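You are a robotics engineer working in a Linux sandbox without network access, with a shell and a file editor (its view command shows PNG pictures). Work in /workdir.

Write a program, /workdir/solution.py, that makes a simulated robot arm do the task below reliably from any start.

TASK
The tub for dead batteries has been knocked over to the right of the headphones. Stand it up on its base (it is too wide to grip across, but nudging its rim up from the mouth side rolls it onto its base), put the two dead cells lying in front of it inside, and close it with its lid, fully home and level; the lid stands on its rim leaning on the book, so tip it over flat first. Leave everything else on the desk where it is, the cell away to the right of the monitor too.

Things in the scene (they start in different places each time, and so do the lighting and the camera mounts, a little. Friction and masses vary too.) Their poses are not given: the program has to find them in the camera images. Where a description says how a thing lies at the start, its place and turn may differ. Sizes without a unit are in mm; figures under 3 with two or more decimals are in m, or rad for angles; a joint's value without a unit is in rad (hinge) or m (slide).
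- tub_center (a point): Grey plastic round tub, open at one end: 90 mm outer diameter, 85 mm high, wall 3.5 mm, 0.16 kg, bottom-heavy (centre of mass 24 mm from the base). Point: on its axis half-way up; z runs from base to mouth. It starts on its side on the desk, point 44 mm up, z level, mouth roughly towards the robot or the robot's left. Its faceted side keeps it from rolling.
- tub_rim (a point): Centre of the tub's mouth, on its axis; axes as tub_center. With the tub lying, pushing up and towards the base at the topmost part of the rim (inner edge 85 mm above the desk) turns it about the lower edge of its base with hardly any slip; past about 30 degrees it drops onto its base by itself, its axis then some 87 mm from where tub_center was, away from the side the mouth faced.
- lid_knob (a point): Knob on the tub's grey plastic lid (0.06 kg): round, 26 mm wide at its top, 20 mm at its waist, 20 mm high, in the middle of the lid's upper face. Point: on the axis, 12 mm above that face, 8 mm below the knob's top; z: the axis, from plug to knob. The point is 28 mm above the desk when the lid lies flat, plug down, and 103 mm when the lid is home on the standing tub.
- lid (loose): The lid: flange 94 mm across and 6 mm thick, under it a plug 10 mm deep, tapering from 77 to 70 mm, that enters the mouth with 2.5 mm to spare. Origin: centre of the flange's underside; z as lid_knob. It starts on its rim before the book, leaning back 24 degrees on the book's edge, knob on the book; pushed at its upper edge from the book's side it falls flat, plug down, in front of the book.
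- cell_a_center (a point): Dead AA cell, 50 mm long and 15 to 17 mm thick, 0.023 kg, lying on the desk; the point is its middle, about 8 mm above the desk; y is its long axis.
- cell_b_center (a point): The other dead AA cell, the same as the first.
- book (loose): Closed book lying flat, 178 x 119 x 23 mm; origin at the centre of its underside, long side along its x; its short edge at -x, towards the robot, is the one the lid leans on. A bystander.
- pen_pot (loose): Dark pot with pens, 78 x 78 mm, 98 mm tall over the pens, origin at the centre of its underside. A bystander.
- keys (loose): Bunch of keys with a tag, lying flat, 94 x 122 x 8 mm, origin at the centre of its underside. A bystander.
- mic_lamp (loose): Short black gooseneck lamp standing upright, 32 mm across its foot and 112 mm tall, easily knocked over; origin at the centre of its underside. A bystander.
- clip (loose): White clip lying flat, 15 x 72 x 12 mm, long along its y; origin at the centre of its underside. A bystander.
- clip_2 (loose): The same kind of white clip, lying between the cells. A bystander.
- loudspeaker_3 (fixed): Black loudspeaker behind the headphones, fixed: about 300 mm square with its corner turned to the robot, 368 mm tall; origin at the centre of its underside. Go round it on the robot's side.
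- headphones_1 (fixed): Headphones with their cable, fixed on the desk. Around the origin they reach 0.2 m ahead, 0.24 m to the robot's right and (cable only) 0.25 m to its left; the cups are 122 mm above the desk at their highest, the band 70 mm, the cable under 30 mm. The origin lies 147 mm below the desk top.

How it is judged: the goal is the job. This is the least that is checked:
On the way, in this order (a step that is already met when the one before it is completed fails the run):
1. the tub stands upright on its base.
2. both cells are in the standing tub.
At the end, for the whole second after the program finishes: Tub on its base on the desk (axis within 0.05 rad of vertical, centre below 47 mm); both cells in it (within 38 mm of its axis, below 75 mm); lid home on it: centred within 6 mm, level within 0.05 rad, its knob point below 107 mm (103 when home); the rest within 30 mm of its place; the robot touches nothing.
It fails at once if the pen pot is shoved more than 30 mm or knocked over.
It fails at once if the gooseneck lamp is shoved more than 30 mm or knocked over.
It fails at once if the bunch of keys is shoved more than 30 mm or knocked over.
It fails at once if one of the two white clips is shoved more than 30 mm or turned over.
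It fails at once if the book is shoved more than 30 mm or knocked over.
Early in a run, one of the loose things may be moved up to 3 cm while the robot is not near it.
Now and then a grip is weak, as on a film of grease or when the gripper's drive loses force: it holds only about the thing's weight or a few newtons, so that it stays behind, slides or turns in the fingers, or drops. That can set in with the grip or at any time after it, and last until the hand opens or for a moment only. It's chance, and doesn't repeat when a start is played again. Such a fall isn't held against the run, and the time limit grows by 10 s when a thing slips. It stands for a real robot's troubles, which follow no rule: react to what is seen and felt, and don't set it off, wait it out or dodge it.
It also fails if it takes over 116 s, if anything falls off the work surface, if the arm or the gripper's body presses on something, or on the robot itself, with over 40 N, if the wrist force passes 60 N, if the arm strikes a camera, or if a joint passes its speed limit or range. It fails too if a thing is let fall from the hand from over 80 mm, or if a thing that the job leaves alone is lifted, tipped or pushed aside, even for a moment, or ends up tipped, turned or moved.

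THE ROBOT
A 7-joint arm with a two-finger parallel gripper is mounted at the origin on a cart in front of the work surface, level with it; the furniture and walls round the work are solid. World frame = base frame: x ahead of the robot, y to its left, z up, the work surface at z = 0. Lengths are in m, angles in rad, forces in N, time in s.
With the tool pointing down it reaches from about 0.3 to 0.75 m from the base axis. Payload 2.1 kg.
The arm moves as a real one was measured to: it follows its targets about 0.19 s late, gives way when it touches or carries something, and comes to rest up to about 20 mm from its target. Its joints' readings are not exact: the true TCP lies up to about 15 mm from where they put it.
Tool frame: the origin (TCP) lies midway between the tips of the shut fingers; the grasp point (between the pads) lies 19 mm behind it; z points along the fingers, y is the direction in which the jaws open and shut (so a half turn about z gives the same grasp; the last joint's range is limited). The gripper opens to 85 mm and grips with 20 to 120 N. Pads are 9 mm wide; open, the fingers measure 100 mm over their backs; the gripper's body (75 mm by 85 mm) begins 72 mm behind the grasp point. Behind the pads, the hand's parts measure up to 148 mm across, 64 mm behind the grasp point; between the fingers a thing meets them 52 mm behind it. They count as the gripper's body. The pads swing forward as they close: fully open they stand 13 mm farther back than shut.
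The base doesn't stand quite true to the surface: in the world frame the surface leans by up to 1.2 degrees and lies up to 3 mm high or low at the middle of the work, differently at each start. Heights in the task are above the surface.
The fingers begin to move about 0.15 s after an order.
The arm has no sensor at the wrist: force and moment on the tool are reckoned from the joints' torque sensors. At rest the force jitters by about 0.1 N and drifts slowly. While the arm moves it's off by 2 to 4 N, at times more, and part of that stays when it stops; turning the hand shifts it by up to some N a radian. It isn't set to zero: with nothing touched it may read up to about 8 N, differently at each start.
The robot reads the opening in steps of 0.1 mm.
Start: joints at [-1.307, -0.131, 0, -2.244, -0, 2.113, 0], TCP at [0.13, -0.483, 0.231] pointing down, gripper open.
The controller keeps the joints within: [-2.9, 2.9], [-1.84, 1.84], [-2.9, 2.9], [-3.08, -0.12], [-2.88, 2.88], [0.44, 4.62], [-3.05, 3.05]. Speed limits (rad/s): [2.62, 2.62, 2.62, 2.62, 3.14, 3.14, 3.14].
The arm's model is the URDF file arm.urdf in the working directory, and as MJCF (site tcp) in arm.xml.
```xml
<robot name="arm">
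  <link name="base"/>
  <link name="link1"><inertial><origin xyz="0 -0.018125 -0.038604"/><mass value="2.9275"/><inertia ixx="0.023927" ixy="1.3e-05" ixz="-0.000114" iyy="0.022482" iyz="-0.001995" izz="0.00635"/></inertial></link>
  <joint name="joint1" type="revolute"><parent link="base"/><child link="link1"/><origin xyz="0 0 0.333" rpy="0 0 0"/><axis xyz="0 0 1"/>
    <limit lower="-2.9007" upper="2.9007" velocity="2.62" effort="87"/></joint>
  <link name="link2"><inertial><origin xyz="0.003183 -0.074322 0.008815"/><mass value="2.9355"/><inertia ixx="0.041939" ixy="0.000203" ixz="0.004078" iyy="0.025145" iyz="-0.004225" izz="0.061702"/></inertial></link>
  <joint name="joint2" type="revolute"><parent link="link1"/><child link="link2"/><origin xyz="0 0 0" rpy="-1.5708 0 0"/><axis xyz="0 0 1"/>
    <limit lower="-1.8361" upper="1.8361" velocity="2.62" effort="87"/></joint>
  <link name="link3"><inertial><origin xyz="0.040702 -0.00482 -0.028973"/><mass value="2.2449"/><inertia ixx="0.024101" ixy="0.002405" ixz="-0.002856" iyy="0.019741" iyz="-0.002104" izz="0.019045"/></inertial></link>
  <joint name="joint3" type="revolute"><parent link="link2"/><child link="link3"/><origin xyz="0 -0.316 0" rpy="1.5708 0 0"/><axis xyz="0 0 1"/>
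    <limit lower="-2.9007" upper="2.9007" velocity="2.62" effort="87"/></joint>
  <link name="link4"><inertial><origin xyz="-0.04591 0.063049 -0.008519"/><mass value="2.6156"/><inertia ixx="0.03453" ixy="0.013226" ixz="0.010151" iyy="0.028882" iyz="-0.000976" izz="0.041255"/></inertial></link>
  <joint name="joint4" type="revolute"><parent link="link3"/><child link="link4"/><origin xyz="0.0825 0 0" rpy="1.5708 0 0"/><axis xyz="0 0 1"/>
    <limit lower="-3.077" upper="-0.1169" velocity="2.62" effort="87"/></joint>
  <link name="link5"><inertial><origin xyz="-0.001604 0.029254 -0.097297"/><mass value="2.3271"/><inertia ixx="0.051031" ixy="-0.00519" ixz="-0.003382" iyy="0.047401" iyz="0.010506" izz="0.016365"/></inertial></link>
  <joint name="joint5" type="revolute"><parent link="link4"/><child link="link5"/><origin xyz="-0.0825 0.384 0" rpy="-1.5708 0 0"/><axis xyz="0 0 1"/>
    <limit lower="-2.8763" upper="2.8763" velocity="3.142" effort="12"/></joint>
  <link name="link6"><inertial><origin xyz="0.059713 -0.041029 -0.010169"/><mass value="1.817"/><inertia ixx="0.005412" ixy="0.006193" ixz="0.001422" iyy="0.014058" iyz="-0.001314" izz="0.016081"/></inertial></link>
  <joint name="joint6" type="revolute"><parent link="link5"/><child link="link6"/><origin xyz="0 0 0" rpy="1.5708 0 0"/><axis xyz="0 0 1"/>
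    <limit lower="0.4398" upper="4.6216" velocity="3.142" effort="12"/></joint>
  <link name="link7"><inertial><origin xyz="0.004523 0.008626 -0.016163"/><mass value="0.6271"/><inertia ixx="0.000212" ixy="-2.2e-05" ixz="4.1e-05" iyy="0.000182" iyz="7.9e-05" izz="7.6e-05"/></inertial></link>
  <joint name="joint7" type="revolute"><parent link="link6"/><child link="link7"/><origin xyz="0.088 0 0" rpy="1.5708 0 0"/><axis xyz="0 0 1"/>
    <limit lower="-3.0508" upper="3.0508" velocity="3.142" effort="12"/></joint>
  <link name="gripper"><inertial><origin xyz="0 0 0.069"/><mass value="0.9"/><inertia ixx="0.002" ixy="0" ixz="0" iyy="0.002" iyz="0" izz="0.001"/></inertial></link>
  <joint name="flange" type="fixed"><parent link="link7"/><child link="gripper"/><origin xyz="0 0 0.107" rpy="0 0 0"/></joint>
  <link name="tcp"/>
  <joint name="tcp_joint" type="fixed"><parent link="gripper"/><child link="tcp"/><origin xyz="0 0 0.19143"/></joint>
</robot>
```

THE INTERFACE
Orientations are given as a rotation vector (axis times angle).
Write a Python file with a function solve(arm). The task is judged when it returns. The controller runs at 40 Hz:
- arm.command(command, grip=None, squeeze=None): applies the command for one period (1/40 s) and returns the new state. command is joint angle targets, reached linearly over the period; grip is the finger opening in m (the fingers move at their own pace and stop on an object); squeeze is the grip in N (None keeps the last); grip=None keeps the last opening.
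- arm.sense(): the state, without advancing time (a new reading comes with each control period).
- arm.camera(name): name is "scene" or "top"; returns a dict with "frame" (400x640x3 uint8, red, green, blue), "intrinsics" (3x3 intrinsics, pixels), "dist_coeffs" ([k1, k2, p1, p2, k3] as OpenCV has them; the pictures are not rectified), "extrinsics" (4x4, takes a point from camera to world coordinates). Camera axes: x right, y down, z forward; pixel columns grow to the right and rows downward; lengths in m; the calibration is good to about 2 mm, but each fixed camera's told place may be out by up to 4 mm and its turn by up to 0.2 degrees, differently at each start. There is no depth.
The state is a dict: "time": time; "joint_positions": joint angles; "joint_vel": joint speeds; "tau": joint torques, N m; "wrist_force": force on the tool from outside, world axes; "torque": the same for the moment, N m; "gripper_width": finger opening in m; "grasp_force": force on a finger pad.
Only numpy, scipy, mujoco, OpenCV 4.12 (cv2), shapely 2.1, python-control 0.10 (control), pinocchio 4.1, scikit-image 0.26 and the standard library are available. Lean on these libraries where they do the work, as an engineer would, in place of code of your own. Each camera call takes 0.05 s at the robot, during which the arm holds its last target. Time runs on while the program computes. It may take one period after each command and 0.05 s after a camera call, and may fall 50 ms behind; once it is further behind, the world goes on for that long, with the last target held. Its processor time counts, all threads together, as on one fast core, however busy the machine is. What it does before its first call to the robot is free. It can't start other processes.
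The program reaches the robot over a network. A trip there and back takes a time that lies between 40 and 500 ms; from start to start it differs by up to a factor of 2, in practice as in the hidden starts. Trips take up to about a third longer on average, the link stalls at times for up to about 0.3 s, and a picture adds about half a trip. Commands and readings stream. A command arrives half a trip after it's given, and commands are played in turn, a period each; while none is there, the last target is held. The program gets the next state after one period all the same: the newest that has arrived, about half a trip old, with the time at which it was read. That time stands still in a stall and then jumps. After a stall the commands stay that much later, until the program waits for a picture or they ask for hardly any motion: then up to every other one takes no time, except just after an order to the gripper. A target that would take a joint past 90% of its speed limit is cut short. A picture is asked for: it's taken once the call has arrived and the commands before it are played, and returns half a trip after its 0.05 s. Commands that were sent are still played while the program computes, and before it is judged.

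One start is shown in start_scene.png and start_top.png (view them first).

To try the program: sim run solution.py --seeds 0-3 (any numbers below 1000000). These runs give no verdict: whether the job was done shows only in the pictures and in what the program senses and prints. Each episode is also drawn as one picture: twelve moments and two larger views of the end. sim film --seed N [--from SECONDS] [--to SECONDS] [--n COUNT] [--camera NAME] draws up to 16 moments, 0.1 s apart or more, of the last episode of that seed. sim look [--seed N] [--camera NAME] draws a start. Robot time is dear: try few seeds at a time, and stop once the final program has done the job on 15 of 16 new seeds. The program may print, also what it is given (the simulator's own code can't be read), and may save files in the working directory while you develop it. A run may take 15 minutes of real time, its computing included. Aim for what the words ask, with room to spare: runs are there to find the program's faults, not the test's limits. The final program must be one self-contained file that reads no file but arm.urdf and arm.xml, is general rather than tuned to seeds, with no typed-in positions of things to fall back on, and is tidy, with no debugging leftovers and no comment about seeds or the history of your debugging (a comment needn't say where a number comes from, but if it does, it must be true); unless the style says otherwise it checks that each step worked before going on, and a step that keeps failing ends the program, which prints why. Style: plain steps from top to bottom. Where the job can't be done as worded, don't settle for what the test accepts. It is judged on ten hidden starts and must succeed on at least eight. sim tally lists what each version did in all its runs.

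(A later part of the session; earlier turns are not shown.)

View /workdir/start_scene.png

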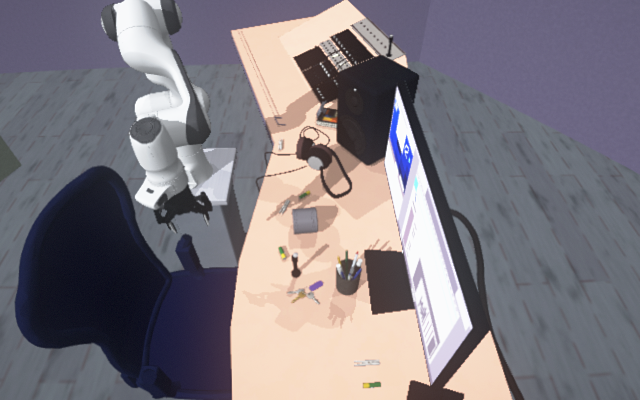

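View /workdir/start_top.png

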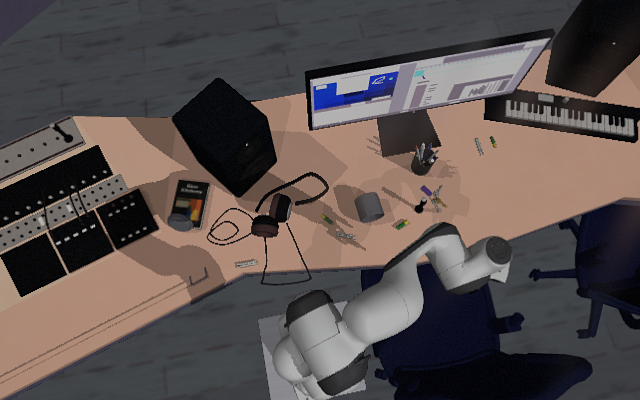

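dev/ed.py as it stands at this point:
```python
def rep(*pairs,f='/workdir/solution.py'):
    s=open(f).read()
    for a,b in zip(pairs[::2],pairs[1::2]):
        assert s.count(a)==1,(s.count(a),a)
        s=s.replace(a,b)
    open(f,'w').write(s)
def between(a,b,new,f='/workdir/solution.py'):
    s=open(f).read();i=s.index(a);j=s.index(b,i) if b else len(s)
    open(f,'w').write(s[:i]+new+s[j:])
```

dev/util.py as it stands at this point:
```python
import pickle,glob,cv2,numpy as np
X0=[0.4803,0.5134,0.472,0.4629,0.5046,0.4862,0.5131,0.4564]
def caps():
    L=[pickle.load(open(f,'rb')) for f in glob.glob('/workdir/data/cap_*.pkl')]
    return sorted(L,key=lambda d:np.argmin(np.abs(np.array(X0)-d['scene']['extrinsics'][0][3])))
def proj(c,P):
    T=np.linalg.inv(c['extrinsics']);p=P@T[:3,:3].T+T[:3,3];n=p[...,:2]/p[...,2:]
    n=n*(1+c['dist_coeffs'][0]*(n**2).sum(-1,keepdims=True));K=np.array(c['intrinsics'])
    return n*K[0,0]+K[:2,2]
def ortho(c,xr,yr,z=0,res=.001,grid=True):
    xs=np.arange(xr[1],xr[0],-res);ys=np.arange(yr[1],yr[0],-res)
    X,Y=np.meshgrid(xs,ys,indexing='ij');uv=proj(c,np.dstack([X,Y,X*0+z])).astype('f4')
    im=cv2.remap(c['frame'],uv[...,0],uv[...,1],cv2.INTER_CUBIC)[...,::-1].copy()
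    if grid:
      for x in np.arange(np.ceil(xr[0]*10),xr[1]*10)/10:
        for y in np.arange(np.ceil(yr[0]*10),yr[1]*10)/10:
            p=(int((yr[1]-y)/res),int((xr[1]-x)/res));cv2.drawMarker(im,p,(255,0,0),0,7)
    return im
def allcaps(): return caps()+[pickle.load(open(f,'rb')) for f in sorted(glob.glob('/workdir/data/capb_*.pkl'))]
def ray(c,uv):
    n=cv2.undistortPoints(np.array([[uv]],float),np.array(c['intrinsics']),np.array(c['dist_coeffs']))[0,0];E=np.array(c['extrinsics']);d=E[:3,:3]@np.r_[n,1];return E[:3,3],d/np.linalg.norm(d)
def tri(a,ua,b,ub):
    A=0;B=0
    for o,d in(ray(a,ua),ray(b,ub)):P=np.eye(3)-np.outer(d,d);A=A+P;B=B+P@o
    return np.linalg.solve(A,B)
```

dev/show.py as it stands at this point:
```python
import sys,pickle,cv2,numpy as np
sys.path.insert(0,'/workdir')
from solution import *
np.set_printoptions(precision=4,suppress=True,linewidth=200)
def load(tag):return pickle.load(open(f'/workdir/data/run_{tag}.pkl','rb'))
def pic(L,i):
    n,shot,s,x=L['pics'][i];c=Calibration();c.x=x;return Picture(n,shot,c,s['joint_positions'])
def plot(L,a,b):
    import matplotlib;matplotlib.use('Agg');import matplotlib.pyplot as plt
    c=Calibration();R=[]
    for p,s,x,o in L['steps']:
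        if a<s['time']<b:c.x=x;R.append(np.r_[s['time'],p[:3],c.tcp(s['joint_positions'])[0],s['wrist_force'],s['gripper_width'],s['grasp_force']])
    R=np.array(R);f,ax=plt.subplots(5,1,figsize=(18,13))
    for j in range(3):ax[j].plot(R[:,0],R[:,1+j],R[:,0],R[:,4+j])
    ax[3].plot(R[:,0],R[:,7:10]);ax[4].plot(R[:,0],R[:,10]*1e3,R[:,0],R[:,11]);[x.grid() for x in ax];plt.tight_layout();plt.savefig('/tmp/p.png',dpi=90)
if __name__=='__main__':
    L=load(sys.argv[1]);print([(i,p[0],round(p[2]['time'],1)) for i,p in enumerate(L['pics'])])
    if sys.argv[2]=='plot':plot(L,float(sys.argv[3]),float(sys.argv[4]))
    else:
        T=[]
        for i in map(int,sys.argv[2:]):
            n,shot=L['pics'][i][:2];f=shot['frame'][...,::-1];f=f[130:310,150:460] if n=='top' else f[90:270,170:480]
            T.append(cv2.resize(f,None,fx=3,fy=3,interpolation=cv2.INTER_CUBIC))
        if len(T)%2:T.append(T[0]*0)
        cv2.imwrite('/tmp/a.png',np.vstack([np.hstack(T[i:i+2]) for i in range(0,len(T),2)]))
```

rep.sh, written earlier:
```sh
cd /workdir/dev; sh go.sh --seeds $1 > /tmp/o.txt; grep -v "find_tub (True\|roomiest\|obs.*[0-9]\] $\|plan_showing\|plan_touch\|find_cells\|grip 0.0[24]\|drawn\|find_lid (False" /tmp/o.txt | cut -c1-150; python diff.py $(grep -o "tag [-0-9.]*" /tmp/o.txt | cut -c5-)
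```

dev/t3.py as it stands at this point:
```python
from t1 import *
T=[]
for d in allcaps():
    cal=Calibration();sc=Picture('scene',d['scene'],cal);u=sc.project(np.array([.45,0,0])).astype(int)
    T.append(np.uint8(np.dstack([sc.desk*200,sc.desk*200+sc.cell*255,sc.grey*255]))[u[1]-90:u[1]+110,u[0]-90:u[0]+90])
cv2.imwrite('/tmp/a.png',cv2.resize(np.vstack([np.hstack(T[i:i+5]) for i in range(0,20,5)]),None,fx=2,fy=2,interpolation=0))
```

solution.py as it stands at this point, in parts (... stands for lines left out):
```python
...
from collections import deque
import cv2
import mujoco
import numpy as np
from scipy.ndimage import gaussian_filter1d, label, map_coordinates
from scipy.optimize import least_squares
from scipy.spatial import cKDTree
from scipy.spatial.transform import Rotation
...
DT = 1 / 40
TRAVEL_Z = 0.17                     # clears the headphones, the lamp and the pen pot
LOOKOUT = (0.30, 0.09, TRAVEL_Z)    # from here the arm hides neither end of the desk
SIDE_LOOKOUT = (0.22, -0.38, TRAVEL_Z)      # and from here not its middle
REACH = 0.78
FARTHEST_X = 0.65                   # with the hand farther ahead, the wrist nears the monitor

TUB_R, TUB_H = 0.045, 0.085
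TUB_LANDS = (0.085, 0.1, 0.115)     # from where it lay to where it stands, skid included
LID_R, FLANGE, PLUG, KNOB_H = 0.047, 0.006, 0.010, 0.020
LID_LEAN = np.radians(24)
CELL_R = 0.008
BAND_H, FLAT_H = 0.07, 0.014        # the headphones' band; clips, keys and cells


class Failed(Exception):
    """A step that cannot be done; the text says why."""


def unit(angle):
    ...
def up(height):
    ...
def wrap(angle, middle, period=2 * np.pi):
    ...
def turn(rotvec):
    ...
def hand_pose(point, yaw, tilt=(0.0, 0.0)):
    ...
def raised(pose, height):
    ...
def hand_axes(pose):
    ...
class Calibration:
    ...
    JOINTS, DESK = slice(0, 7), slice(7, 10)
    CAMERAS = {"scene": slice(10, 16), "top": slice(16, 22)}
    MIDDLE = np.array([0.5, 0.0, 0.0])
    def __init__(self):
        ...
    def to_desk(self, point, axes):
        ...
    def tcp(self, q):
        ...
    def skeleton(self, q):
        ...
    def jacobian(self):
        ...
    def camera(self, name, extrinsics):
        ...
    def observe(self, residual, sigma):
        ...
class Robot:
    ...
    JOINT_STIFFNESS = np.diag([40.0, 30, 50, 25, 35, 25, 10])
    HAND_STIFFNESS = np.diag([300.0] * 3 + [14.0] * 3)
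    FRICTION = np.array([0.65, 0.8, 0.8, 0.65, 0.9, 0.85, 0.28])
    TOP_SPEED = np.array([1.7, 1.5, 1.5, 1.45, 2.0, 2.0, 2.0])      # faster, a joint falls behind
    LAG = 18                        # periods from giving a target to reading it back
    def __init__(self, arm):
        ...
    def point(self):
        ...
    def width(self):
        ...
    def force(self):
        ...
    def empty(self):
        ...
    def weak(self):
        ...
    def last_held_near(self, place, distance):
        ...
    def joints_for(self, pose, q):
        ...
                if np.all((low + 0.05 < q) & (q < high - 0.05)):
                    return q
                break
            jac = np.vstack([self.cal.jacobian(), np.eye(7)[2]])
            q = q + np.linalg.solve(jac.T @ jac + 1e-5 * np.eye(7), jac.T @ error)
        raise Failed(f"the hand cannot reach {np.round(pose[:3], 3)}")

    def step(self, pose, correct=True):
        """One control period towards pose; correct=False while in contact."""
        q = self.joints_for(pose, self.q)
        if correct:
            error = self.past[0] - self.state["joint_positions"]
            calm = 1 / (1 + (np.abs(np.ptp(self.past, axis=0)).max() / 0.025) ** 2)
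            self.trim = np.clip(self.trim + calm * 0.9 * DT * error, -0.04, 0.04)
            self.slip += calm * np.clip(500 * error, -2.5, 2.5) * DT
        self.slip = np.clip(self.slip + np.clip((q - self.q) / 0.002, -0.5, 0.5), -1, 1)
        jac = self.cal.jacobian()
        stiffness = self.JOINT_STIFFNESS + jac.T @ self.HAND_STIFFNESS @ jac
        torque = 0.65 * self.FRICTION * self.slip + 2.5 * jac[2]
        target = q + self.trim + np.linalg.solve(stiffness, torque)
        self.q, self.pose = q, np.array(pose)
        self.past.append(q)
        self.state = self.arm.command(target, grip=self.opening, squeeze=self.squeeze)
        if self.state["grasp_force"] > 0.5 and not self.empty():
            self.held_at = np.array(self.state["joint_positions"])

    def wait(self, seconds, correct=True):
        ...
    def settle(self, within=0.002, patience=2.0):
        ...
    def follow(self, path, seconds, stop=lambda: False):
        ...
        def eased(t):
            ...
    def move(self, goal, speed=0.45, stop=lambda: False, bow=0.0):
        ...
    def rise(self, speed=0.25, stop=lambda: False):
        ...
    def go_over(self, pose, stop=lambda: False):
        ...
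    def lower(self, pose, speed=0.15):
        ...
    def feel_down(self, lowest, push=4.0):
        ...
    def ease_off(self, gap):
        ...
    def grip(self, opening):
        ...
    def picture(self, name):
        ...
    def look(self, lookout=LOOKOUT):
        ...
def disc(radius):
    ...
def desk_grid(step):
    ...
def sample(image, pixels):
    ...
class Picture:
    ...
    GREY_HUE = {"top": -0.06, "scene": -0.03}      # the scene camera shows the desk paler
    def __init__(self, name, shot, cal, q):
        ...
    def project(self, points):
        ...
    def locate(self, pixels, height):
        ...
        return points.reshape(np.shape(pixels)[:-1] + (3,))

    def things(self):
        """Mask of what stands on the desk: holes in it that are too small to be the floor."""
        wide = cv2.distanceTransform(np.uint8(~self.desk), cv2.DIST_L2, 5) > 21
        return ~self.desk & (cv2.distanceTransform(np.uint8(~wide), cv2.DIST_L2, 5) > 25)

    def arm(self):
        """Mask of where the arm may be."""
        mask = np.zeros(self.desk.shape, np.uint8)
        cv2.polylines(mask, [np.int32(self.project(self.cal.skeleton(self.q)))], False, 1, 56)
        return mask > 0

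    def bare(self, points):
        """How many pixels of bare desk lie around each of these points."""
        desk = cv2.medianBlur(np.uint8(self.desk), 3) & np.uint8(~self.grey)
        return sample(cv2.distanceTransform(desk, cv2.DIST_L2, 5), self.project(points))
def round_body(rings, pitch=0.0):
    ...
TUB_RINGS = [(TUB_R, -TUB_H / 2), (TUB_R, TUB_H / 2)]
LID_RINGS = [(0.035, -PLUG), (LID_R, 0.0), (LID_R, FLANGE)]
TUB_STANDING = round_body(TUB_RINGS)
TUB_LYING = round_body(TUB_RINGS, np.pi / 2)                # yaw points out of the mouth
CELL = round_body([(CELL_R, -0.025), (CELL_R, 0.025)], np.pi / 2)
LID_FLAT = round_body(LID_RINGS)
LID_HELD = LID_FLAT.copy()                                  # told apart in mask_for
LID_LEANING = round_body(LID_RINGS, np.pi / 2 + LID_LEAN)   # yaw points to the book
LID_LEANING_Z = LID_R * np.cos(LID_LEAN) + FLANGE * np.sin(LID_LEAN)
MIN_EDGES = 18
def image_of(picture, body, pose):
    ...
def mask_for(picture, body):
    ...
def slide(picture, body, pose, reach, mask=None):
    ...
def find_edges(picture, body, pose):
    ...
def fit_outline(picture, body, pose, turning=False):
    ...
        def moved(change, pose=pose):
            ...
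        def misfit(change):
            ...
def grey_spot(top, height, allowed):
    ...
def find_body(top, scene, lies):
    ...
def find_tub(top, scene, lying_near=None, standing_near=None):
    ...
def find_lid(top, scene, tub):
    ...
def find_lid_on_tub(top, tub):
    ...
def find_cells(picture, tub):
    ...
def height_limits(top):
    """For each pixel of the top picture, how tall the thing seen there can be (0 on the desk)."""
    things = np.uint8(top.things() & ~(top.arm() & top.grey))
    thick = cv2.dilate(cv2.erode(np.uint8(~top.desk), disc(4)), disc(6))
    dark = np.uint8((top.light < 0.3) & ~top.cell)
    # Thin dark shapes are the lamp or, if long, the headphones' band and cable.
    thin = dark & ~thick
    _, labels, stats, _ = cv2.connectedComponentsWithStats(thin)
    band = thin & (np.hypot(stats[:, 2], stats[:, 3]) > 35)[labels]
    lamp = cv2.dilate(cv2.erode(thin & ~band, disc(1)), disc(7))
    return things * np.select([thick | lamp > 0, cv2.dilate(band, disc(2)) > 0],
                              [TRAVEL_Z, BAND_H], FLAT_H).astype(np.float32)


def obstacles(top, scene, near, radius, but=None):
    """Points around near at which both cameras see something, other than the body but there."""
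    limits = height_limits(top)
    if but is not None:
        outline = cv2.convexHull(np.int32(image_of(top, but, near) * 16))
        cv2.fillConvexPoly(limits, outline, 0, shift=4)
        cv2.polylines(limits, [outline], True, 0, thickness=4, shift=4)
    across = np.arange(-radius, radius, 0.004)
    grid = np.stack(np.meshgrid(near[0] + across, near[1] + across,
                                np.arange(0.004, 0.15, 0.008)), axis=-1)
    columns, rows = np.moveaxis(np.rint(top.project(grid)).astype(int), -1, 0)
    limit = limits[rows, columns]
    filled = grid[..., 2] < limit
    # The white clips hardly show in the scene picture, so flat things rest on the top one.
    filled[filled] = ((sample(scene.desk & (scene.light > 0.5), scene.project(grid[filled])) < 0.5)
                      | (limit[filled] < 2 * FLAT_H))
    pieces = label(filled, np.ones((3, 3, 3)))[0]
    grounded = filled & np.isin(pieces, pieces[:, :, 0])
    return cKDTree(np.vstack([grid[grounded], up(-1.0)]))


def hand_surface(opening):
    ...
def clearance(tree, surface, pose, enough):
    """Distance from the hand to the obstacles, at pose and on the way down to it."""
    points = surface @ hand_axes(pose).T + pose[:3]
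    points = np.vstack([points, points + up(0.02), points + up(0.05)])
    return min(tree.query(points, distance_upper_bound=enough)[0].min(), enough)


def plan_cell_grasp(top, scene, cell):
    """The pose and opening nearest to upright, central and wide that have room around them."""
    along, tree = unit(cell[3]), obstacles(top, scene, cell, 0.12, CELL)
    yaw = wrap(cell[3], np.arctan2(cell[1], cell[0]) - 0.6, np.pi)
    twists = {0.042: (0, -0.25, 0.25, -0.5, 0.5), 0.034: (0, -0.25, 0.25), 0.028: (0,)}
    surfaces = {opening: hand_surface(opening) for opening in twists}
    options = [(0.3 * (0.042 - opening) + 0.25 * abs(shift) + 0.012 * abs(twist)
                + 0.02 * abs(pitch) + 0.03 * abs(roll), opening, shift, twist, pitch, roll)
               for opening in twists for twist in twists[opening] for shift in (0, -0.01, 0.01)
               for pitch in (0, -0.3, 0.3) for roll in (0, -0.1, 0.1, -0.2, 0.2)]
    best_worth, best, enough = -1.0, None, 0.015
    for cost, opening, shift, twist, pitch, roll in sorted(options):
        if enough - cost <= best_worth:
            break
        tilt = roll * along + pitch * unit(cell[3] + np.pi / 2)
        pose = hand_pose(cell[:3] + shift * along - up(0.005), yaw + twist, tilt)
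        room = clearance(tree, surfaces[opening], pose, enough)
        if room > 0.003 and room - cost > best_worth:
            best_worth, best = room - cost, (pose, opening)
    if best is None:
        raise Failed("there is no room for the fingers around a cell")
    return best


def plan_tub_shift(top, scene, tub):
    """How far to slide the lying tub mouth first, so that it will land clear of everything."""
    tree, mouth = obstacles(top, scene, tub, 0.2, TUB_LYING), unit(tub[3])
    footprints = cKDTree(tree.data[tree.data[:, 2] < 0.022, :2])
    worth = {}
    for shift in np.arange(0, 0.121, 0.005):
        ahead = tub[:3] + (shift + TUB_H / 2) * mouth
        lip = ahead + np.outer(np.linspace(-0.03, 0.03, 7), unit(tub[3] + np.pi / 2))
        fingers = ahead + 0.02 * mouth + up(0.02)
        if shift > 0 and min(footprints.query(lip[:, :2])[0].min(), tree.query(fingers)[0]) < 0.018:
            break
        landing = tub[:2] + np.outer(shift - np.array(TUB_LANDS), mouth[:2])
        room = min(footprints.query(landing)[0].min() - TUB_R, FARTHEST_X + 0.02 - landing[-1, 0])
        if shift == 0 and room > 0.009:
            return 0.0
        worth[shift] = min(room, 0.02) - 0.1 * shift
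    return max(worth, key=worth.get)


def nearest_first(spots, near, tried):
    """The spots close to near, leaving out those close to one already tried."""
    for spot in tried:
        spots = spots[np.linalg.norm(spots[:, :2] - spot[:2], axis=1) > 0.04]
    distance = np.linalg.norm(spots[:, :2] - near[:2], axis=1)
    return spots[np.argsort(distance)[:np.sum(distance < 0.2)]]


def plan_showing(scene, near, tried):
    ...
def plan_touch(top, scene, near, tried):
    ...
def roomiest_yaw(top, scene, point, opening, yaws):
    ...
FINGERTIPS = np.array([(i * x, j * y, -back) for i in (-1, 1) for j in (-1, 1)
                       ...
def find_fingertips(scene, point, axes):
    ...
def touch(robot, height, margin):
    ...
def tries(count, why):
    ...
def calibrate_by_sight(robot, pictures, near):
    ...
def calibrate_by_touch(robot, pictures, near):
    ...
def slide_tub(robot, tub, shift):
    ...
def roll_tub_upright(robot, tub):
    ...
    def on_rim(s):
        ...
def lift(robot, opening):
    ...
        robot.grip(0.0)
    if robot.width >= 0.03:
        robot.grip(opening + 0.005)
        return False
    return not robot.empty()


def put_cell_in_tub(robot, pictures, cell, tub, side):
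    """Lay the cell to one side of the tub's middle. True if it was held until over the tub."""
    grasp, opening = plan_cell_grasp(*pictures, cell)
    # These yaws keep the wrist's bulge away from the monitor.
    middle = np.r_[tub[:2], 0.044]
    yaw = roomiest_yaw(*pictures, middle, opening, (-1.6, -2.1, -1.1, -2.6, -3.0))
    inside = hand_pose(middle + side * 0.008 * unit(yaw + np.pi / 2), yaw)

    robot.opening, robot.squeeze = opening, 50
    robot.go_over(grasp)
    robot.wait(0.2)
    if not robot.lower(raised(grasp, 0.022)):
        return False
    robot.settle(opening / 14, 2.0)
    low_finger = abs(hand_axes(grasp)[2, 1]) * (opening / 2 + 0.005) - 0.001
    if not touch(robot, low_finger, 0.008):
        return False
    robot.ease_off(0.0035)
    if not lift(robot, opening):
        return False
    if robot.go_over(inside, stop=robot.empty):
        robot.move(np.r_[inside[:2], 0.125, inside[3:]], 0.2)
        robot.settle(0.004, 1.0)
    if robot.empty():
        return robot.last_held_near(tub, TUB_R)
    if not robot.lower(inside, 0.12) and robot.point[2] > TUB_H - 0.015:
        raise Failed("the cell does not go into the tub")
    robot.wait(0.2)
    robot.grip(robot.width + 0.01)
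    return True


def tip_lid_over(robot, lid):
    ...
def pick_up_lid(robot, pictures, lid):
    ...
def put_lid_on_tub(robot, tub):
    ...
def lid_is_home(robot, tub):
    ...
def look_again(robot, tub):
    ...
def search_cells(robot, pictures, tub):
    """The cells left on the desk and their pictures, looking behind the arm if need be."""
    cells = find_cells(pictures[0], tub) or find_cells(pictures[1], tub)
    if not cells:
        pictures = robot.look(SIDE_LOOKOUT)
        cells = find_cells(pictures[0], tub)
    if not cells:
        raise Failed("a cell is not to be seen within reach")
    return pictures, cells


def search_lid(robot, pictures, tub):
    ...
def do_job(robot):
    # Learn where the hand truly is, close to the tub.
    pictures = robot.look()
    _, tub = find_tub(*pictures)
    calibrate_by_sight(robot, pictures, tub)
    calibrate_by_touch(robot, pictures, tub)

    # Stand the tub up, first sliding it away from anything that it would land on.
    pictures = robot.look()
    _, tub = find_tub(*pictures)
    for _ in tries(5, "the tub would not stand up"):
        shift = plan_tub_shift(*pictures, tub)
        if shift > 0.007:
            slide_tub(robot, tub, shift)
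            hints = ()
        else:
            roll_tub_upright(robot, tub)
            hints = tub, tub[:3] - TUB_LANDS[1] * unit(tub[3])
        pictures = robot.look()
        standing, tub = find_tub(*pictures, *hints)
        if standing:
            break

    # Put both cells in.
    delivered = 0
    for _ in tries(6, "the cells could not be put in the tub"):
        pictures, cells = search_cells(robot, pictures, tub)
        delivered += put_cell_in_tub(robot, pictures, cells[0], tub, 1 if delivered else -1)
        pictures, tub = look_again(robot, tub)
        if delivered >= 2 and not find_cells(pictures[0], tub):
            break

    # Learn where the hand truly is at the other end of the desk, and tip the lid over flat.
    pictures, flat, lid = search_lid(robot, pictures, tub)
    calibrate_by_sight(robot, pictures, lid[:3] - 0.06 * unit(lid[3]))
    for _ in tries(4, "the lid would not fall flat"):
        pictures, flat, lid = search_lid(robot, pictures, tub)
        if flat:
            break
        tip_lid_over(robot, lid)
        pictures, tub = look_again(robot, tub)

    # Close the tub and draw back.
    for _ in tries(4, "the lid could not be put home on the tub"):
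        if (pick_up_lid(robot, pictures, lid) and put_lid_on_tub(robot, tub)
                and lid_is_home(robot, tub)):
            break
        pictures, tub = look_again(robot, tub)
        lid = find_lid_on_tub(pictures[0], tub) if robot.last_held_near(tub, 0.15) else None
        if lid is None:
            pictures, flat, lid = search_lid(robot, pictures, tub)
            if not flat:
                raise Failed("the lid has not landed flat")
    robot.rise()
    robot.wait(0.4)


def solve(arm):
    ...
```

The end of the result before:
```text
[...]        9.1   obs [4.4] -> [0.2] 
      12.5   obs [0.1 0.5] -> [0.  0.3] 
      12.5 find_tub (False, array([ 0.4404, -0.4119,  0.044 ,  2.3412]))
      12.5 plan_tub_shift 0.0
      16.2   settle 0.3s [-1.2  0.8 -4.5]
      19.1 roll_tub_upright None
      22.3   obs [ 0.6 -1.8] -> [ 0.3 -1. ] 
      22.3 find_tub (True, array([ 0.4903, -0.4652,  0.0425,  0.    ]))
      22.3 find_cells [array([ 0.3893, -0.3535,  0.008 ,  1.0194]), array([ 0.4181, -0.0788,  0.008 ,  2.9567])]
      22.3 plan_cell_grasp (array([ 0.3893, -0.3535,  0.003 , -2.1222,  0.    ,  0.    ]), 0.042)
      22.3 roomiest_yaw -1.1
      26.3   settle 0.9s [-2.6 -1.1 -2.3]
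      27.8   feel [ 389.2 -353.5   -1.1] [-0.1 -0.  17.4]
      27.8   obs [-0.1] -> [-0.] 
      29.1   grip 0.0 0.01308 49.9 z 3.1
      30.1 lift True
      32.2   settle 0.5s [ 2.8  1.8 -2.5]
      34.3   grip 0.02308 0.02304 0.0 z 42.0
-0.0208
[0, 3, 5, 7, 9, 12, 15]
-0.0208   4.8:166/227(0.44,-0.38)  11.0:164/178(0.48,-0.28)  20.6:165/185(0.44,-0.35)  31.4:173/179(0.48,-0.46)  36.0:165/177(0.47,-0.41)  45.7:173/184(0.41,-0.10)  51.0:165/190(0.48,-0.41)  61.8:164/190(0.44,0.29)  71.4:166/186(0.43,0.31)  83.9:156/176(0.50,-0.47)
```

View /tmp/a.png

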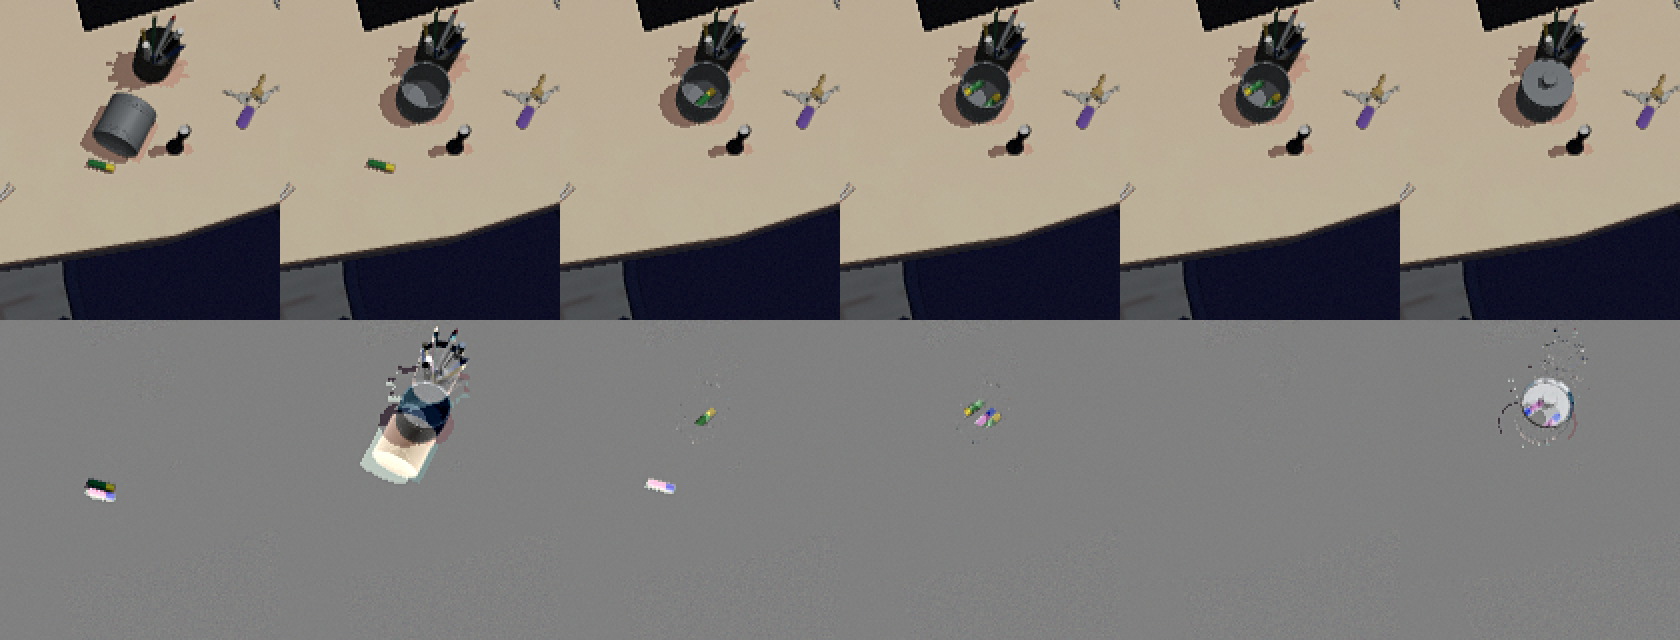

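```bash
cd /workdir/dev; cp ../solution.py sol_v15.py; python - <<'EOF'
from ed import *
rep('''BAND_H, FLAT_H = 0.07, 0.014        # the headphones' band; clips, keys and cells
''','''BAND_H, CABLE_H = 0.07, 0.03        # of the headphones
FLAT_H = 0.014                      # clips, keys and cells
''',
'''    def step(self, pose''','''    def reaches(self, pose):
        """Whether the hand can go down to pose, and press there, within the joints' ranges."""
        bearing = np.arctan2(pose[1], pose[0])
        q = np.r_[bearing, self.q[1:6], bearing - pose[3]]
        try:
            for height in np.linspace(TRAVEL_Z, pose[2] - 0.04, 4):
                q = self.joints_for(np.r_[pose[:2], height, pose[3:]], q)
        except Failed:
            return False
        return True

    def step(self, pose''',
'''    def arm(self):
        """Mask of where the arm may be."""
        mask = np.zeros(self.desk.shape, np.uint8)
        cv2.polylines(mask, [np.int32(self.project(self.cal.skeleton(self.q)))], False, 1, 56)
''','''    def arm(self, width=56):
        """Mask of a strip, this many pixels wide, along the arm."""
        mask = np.zeros(self.desk.shape, np.uint8)
        cv2.polylines(mask, [np.int32(self.project(self.cal.skeleton(self.q)))], False, 1, width)
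''',
'''    lamp = cv2.dilate(cv2.erode(thin & ~band, disc(1)), disc(7))
    return things * np.select([thick | lamp > 0, cv2.dilate(band, disc(2)) > 0],
                              [TRAVEL_Z, BAND_H], FLAT_H).astype(np.float32)
''','''    band = cv2.dilate(cv2.erode(wire, disc(1)), disc(4))
    lamp = cv2.dilate(cv2.erode(thin & ~wire, disc(1)), disc(7))
    return things * np.select([thick | lamp > 0, band > 0, cv2.dilate(wire, disc(2)) > 0],
                              [TRAVEL_Z, BAND_H, CABLE_H], FLAT_H).astype(np.float32)
''',
'''    band = thin & (np.hypot''','''    wire = thin & (np.hypot''',
'''    # The white clips hardly show in the scene picture, so flat things rest on the top one.
''','''    # The clips and the cable hardly show in the scene picture, so low things rest on the top one.
''',
'''(limit[filled] < 2 * FLAT_H))''','''(limit[filled] < CABLE_H + 0.001))''',
'''def plan_cell_grasp(top, scene, cell):
    """The pose and opening nearest to upright, central and wide that have room around them."""
''','''def plan_cell_grasp(robot, top, scene, cell, wary):
    """The pose and opening nearest to upright, central and wide that have room around them.

    When wary, room counts for much more.
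    """
''',
'''for twist in twists[opening] for shift in (0, -0.01, 0.01)
''','''for twist in twists[opening]
               for shift in (0, -0.009, 0.009, -0.016, 0.016)
''',
'''    best_worth, best, enough = -1.0, None, 0.015
''','''    best_worth, best, enough, weight = -1.0, None, 0.015, 4 if wary else 1
''',
'''        if enough - cost <= best_worth:''','''        if weight * enough - cost <= best_worth:''',
'''        if room > 0.003 and room - cost > best_worth:
            best_worth, best = room - cost, (pose, opening)
''','''        if room > 0.003 and weight * room - cost > best_worth and robot.reaches(pose):
            best_worth, best = weight * room - cost, (pose, opening)
''',
'''def put_cell_in_tub(robot, pictures, cell, tub, side):''','''def put_cell_in_tub(robot, pictures, cell, tub, side, wary):''',
'''plan_cell_grasp(*pictures, cell)''','''plan_cell_grasp(robot, *pictures, cell, wary)''',
'''    for _ in tries(6, "the cells could not be put in the tub"):
        pictures, cells = search_cells(robot, pictures, tub)
        delivered += put_cell_in_tub(robot, pictures, cells[0], tub, 1 if delivered else -1)
''','''    for attempt in tries(6, "the cells could not be put in the tub"):
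        pictures, cells = search_cells(robot, pictures, tub)
        side = 1 if delivered else -1
        delivered += put_cell_in_tub(robot, pictures, cells[0], tub, side, attempt > delivered)
''',
'''    cells = find_cells(pictures[0], tub) or find_cells(pictures[1], tub)
    if not cells:
        pictures = robot.look(SIDE_LOOKOUT)
        cells = find_cells(pictures[0], tub)
''','''    top = pictures[0]
    cells = [cell for cell in find_cells(top, tub)
             if sample(top.arm(100), top.project(cell[None, :3]))[0] < 0.5]
    if not cells:
        pictures = robot.look(SIDE_LOOKOUT)
        cells = find_cells(pictures[0], tub) or find_cells(pictures[1], tub)
''')
between('def plan_tub_shift','def nearest_first','''def seen_from(pose, points):
    """The points' distances ahead of the pose and to its left."""
    return ((points - pose[:3]) @ turn(up(pose[3])))[..., :2]


def plan_tub_shift(top, scene, tub):
    """How far to slide the lying tub mouth first, so that it will land clear of everything.

    If need be it pushes a cell along, but neither of them may come near anything else.
    """
    points, mouth = obstacles(top, scene, tub, 0.26, TUB_LYING).data, unit(tub[3])
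    in_the_way = []
    for cell in find_cells(top, tub):
        ahead, aside = seen_from(tub, cell[:3])
        if ahead > TUB_H / 2 and abs(aside) < TUB_R + 0.03:
            gap = ahead - TUB_H / 2 - CELL_R - 0.02 * abs(unit(cell[3]) @ mouth)
            in_the_way.append((cell[:3], gap))
            points = points[np.any(np.abs(seen_from(cell, points)) > [0.036, 0.018], axis=1)]
    tree, footprints = cKDTree(points), cKDTree(points[points[:, 2] < 0.022, :2])

    def is_free(shift, pushed):
        ahead = tub[:3] + (shift + TUB_H / 2) * mouth
        lip = ahead + np.outer(np.linspace(-0.03, 0.03, 7), unit(tub[3] + np.pi / 2))
        return (footprints.query(lip[:, :2])[0].min() > 0.018
                and tree.query(ahead + 0.02 * mouth + up(0.02))[0] > 0.018
                and all(footprints.query(cell[:2])[0] > 0.038
                        and sample(top.desk, top.project(cell + 0.05 * mouth[None]))[0] > 0.5
                        for cell in pushed))

    options = []
    for shift in np.arange(0, 0.121, 0.005):
        pushed = [cell + (shift - gap) * mouth for cell, gap in in_the_way if shift > max(gap, 0)]
        if shift > 0 and not is_free(shift, pushed):
            break
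        landing = tub[:2] + np.outer(shift - np.array(TUB_LANDS), mouth[:2])
        room = footprints.query(landing)[0].min() - TUB_R
        spare = min(room, FARTHEST_X + 0.02 - landing[-1, 0], 0.02)
        if shift == 0 and spare > 0.009:
            return 0.0
        options.append((spare - 0.1 * shift - 0.01 * len(pushed), shift, room))
    _, shift, room = max(options)
    if room < -0.02:
        raise Failed("there is no room to stand the tub up without knocking something")
    return shift


''')
EOF
cat > t20.py <<'EOF'
from util import allcaps
from show import *
import solution as S,glob,time,importlib.util,os
sp=importlib.util.spec_from_file_location('old','sol_v15.py');O=importlib.util.module_from_spec(sp);sp.loader.exec_module(O)
def rb(q,cal):r=Robot.__new__(Robot);r.cal=cal;r.q=np.array(q);return r
P=[]
for i,d in enumerate(allcaps()):
    cal=Calibration();q=d['s']['joint_positions'];P.append((i,Picture('top',d['top'],cal,q),Picture('scene',d['scene'],cal,q),d['top']['frame']))
for tag in('-0.0390','-0.0639','-0.0208','-0.0460'):
    L=load(tag);t,s=pic(L,3),pic(L,4);s.cal=t.cal;P.append((tag,t,s,L['pics'][3][1]['frame']))
T=[]
for i,t,s,f in P:
    st,tub=find_tub(t,s);t0=time.process_time();sh=plan_tub_shift(t,s,tub);t0=time.process_time()-t0
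    print(i,'shift',round(sh,3),'old',round(O.plan_tub_shift(t,s,tub),3),'%.2fs'%t0,end=' | ')
    for c in find_cells(t,tub):
        print('hid' if sample(t.arm(100),t.project(c[None,:3]))[0]>.5 else '',c[:2],end=' ')
        if c[1]>-.12:
          for w in(0,1):
            t0=time.process_time()
            try:p,o=plan_cell_grasp(rb(t.q,t.cal),t,s,c,w);print('\n     ',w,o,np.round(seen_from(c,p[:3]),3),round(wrap(p[3]-c[3],0,np.pi),2),p[4:],round(clearance(obstacles(t,s,c,.12,CELL),hand_surface(o),p,.03),4),'%.2fs'%(time.process_time()-t0),end=' ')
            except Failed as e:print(e)
    print()
    lim=height_limits(t)[130:310,200:460];T.append(cv2.applyColorMap(np.uint8(np.sqrt(lim/.17)*255),cv2.COLORMAP_JET))
cv2.imwrite('/tmp/a.png',np.vstack([np.hstack(T[i:i+6]) for i in range(0,24,6)]))
EOF
python t20.py; python -m pyflakes ../solution.py; awk 'length>100{print FNR": "length}' ../solution.py
```

View /tmp/a.png

```text
0 shift 0.0 old 0.0 0.04s |  [ 0.4594 -0.1528]  [ 0.2964 -0.3346] 
1 shift 0.0 old 0.0 0.03s |  [ 0.3572 -0.3392]  [ 0.4125 -0.076 ] 
      0 0.042 [0. 0.] 0.0 [0. 0.] 0.03 0.03s 
      1 0.042 [0. 0.] 0.0 [0. 0.] 0.03 0.03s 
2 shift 0.065 old 0.065 0.04s |  [ 0.4594 -0.1204]  [ 0.3591 -0.2563] 
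3 shift 0.0 old 0.0 0.04s |  [ 0.4302 -0.1095] 
      0 0.042 [0. 0.] 0.0 [-0.  0.] 0.0179 0.03s 
      1 0.042 [0. 0.] 0.0 [-0.  0.] 0.0179 0.03s  [ 0.3729 -0.2368] 
4 shift 0.085 old 0.085 0.04s |  [ 0.3838 -0.2817]  [ 0.418  -0.1003] 
      0 0.042 [0. 0.] 0.0 [0. 0.] 0.03 0.03s 
      1 0.042 [0. 0.] 0.0 [0. 0.] 0.03 0.03s 
5 shift 0.045 old 0.045 0.04s |  [ 0.4254 -0.1042] 
      0 0.042 [0. 0.] 0.0 [ 0. -0.] 0.0204 0.03s 
      1 0.042 [0. 0.] 0.0 [ 0. -0.] 0.0204 0.03s  [ 0.382  -0.3219] 
6 shift 0.03 old 0.03 0.04s |  [ 0.4175 -0.0968] 
      0 0.042 [0. 0.] 0.0 [-0.  0.] 0.03 0.03s 
      1 0.042 [0. 0.] 0.0 [-0.  0.] 0.03 0.03s  [ 0.3079 -0.3648] 
7 shift 0.07 old 0.07 0.04s |  [ 0.452  -0.0838] 
      0 0.042 [0. 0.] 0.0 [ 0.0001 -0.2   ] 0.0205 0.05s 
      1 0.042 [0. 0.] 0.0 [ 0.0001 -0.2   ] 0.0205 0.05s  [ 0.3323 -0.3494] 
8 shift 0.04 old 0.04 0.04s |  [ 0.4405 -0.1489]  [ 0.3436 -0.3317] 
9 shift 0.105 old 0.105 0.04s |  [ 0.418  -0.1174] 
      0 0.042 [0. 0.] -0.0 [-0.  0.] 0.03 0.03s 
      1 0.042 [0. 0.] -0.0 [-0.  0.] 0.03 0.02s  [ 0.3176 -0.3643] 
10 shift 0.0 old 0.0 0.04s |  [ 0.4212 -0.1114] 
      0 0.042 [0. 0.] 0.0 [0. 0.] 0.0241 0.03s 
      1 0.042 [0. 0.] 0.0 [0. 0.] 0.0241 0.03s  [ 0.3317 -0.292 ] 
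11 shift 0.0 old 0.0 0.04s |  [ 0.471  -0.0749] 
      0 0.042 [-0.016 -0.   ] 0.0 [-0.0949 -0.1761] 0.0152 0.06s 
      1 0.042 [-0.016 -0.   ] 0.0 [-0.0949 -0.1761] 0.0152 0.06s  [ 0.3102 -0.303 ] 
12 shift 0.0 old 0.0 0.04s |  [ 0.4038 -0.1389]  [ 0.3672 -0.3476] 
13 shift 0.0 old 0.0 0.04s |  [ 0.4329 -0.1043] 
      0 0.042 [0. 0.] 0.0 [-0.  0.] 0.0208 0.03s 
      1 0.042 [0. 0.] 0.0 [-0.  0.] 0.0208 0.03s  [ 0.2998 -0.358 ] 
14 shift 0.0 old 0.0 0.04s |  [ 0.4279 -0.1226]  [ 0.3747 -0.2211] 
15 shift 0.075 old 0.075 0.04s |  [ 0.4048 -0.1883]  [ 0.2947 -0.3095] 
16 shift 0.0 old 0.0 0.04s |  [ 0.4088 -0.3809]  [ 0.4549 -0.0828] 
      0 0.042 [-0.016 -0.   ] 0.0 [0. 0.] 0.0144 0.03s 
      1 0.042 [-0.009  0.   ] -0.25 [0. 0.] 0.0172 0.04s 
17 shift 0.0 old 0.0 0.04s |  [ 0.4211 -0.0642] 
      0 0.042 [0. 0.] 0.0 [ 0. -0.] 0.0165 0.03s 
      1 0.042 [0. 0.] 0.0 [ 0. -0.] 0.0165 0.03s  [ 0.3639 -0.2162] 
18 shift 0.0 old 0.0 0.04s |  [ 0.4872 -0.187 ]  [ 0.4007 -0.3515] 
19 shift 0.0 old 0.0 0.04s |  [ 0.4296 -0.0765] 
      0 0.042 [0. 0.] 0.0 [0. 0.] 0.0159 0.03s 
      1 0.042 [0. 0.] 0.0 [0. 0.] 0.0159 0.03s  [ 0.3234 -0.3124] 
-0.0390 shift 0.1 old 0.1 0.04s |  [ 0.5023 -0.2335]  [ 0.3877 -0.3086] 
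-0.0639 shift 0.0 old 0.0 0.03s |  [ 0.4163 -0.1808]  [ 0.3208 -0.3741] 
-0.0208 shift 0.075 old 0.0 0.04s |  [ 0.3893 -0.3538]  [ 0.4175 -0.0791] 
      0 0.042 [ 0.009 -0.   ] 0.25 [-0.  0.] 0.0165 0.03s 
      1 0.042 [ 0.009 -0.   ] 0.25 [-0.  0.] 0.0165 0.04s 
-0.0460 shift 0.0 old 0.0 0.03s | hid [0.4162 0.0061] 
      0 0.034 [0.016 0.   ] 0.25 [-0.1313 -0.2697] 0.0037 0.27s 
      1 0.042 [0.016 0.   ] 0.25 [-0.2212 -0.226 ] 0.0039 0.26s  [ 0.3459 -0.3108]
```

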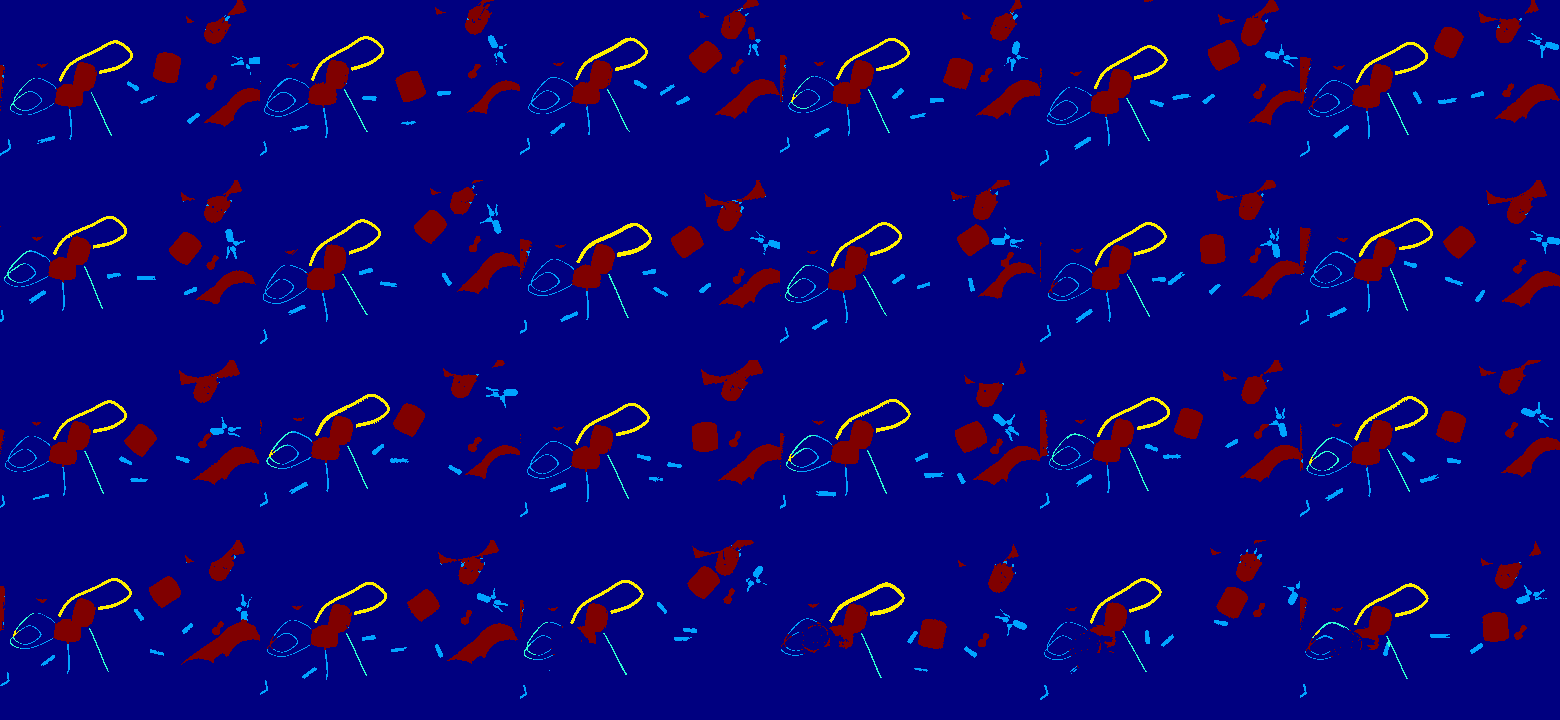

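```bash
cd /workdir/dev; python - <<'EOF'
from ed import *
rep('0.25 * abs(shift)','28 * shift ** 2',
'''    inside = hand_pose(middle + side * 0.008 * unit(yaw + np.pi / 2), yaw)
''','''    overhang = (cell[:3] - grasp[:3]) @ unit(grasp[3])
    aside = side * max(0.008 - abs(overhang) / 2, 0)
    inside = hand_pose(middle + aside * unit(yaw + np.pi / 2) - 0.6 * overhang * unit(yaw), yaw)
''')
EOF
sh rep.sh 129-130; sim tally | tail -2
```

```text
seed 129: ran (89.06 s, 1.11 s of it while the program computed)
  peaks (forces smoothed over 0.04 s; joint_speed as a share of its limit): {'wrist_N': 18.49, 'joint_speed': 0.65}
  printed:
       2.9 find_tub (False, array([ 0.4219, -0.395 ,  0.044 ,  2.9379]))
       5.4 find_fingertips [ 1.5  -1.75]
       8.8   feel [ 414.1 -300.7    0.6] [-0.9  4.3 16.1]
       8.8   obs [0.6] -> [0.] 
      12.1 find_tub (False, array([ 0.3975, -0.3902,  0.044 ,  2.9374]))
      12.1 plan_tub_shift 0.0
      16.2   settle 0.4s [-3.8  1.3 -4.3]
      19.2 roll_tub_upright None
      22.2 plan_cell_grasp (array([ 0.3459, -0.3099,  0.003 , -1.224 , -0.    ,  0.    ]), 0.042)
      26.0   settle 0.8s [-2.5 -1.4 -1.7]
      27.5   feel [ 346.2 -310.1   -2.2] [ 0.3 -0.2 17.1]
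      28.9   grip 0.0 0.0132 49.7 z 2.2
      29.9 lift True
      32.2   settle 1.0s [ 4.5  3.3 -2. ]
      34.3 put_cell_in_tub True
      40.3 plan_cell_grasp (array([ 0.4018,  0.0142,  0.003 , -0.205 , -0.1318, -0.2695]), 0.034)
      44.1   settle 0.3s [-0.5 -2.1 -2.2]
      45.4   feel [401.4  13.4   3.4] [-0.5 -0.8 17.4]
      46.7   grip 0.0 0.01332 48.2 z 3.2
      47.8 lift True
      50.2   settle 0.5s [-2.3 -2.7 -2.3]
      52.2 put_cell_in_tub True
      57.7 find_fingertips [-1.5  0. ]
      60.6   settle 0.2s [ 1.3 -3.3 -2.1]
      62.8 tip_lid_over None
      65.6 find_lid (True, array([0.4606, 0.4068, 0.01  , 0.    ]))
      69.4   settle 1.0s [-1.8 -0.1  0.1]
      71.0   feel [460.3 406.9  15.9] [-0.3  0.2 21.9]
      72.3   grip 0.0 0.021840000000000002 68.6 z 19.1
      73.2 lift True
      73.2 pick_up_lid True
      76.4 held lid 56 [ 0.5505  0.1687 -7.    ]
      77.9   settle 0.7s [-1.6 -1.2 -2.5]
      79.4   feel [ 515.8 -415.1   91. ] [ 0.  -1.2 22.2]
      80.6 put_lid_on_tub True
      82.4   grip 0.0 0.0 0.0 z 139.1
      84.0   feel [ 515.1 -413.9  109.9] [-1.2 -0.2 21.4]
      84.0 lid_is_home True
    Done: the tub stands, with both cells in it and the lid home.
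      85.0 END
    tag -0.0460 cal [ 0.0082 -0.0003  0.0082 -0.0008  0.0019  0.0006  0.     -0.0051  0.0193 -0.0007]
seed 130: ran (97.84 s, 1.12 s of it while the program computed)
  peaks (forces smoothed over 0.04 s; joint_speed as a share of its limit): {'wrist_N': 16.62, 'joint_speed': 0.66}
  printed:
       2.9 find_tub (False, array([ 0.44  , -0.4085,  0.044 ,  2.339 ]))
       5.5 find_fingertips [ 1.  -2.5]
       9.1   feel [ 503.6 -334.5    4.4] [-1.4  0.5 18.4]
      12.6 find_tub (False, array([ 0.4404, -0.4119,  0.044 ,  2.3404]))
      12.6 plan_tub_shift 0.075
      15.7   settle 1.0s [ 2.3 -2.1  0.7]
      19.0 slide_tub None
      22.2   obs [-0.2 -0. ] -> [-0.1 -0. ] 
      22.2 find_tub (False, array([ 0.3873, -0.3606,  0.044 ,  2.3325]))
      22.2 plan_tub_shift 0.0
      25.7   settle 0.5s [-3.4  2.  -4.3]
      28.7 roll_tub_upright None
      31.7 plan_cell_grasp (array([ 0.3568, -0.3198,  0.003 , -2.3704,  0.    , -0.    ]), 0.042)
      35.4   settle 0.5s [-2.7  1.3 -3.4]
      36.8   feel [ 355.2 -320.1   -0.8] [-1.6 -0.3 15.4]
      38.5   grip 0.0 0.01308 49.7 z 2.9
      39.4 lift True
      41.6   settle 0.5s [ 1.8  0.4 -5.2]
      43.7 put_cell_in_tub True
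      47.0   obs [ 0.1 -1.3] -> [ 0.1 -1. ] 
      47.0 plan_cell_grasp (array([ 0.4089, -0.0772,  0.003 ,  0.079 , -0.    ,  0.    ]), 0.042)
      50.5   settle 0.3s [-2.6  0.8 -2.7]
      51.9   feel [409.3 -77.1   0.7] [ 0.4  0.1 16.2]
      53.2   grip 0.0 0.013680000000000001 46.3 z 2.4
      54.2 lift True
      56.7   settle 0.9s [-1.9 -3.3 -3.3]
      58.8 put_cell_in_tub True
      62.1   obs [-0.  -1.3] -> [-0. -1.] 
      64.3 find_fingertips [-1.   -1.25]
      67.3   settle 0.2s [ 0.3 -0.6 -2.8]
      69.5 tip_lid_over None
      72.2   obs [-2.1  0.7] -> [-0.5 -0. ] 
      72.2 find_lid (True, array([0.4405, 0.3806, 0.01  , 0.    ]))
      76.3   settle 1.1s [-1.2 -1.3 -4.7]
      77.8   feel [442.4 379.8  17.6] [ 1.9 -0.8 21.3]
      79.4   grip 0.0 0.021840000000000002 68.8 z 20.4
      80.4 lift True
      80.4 pick_up_lid True
      83.7 held lid 54 [ 0.1247  5.422  -7.    ]
      86.4   settle 1.9s [ 1.3 -1.5  0.3]
      87.9   feel [ 466.3 -432.8   91.4] [-0.8  1.8 23.4]
      89.3 put_lid_on_tub True
      91.1   grip 0.0 0.0 0.0 z 136.8
      92.7   feel [ 465.6 -429.   110.5] [-1.7  2.1 25. ]
      92.7 lid_is_home True
    Done: the tub stands, with both cells in it and the lid home.
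      93.8 END
    tag -0.0208 cal [ 0.0072 -0.0002  0.0074  0.0015  0.0023  0.0001  0.     -0.0026  0.0047 -0.0013]
2 run
version 17, dev/logged.py: 2 runs, on seeds 129-130; peak wrist force 18 N, highest fall 19 mm, largest shift of a thing to be left alone 0 mm
The program as it stands hasn't run.
```

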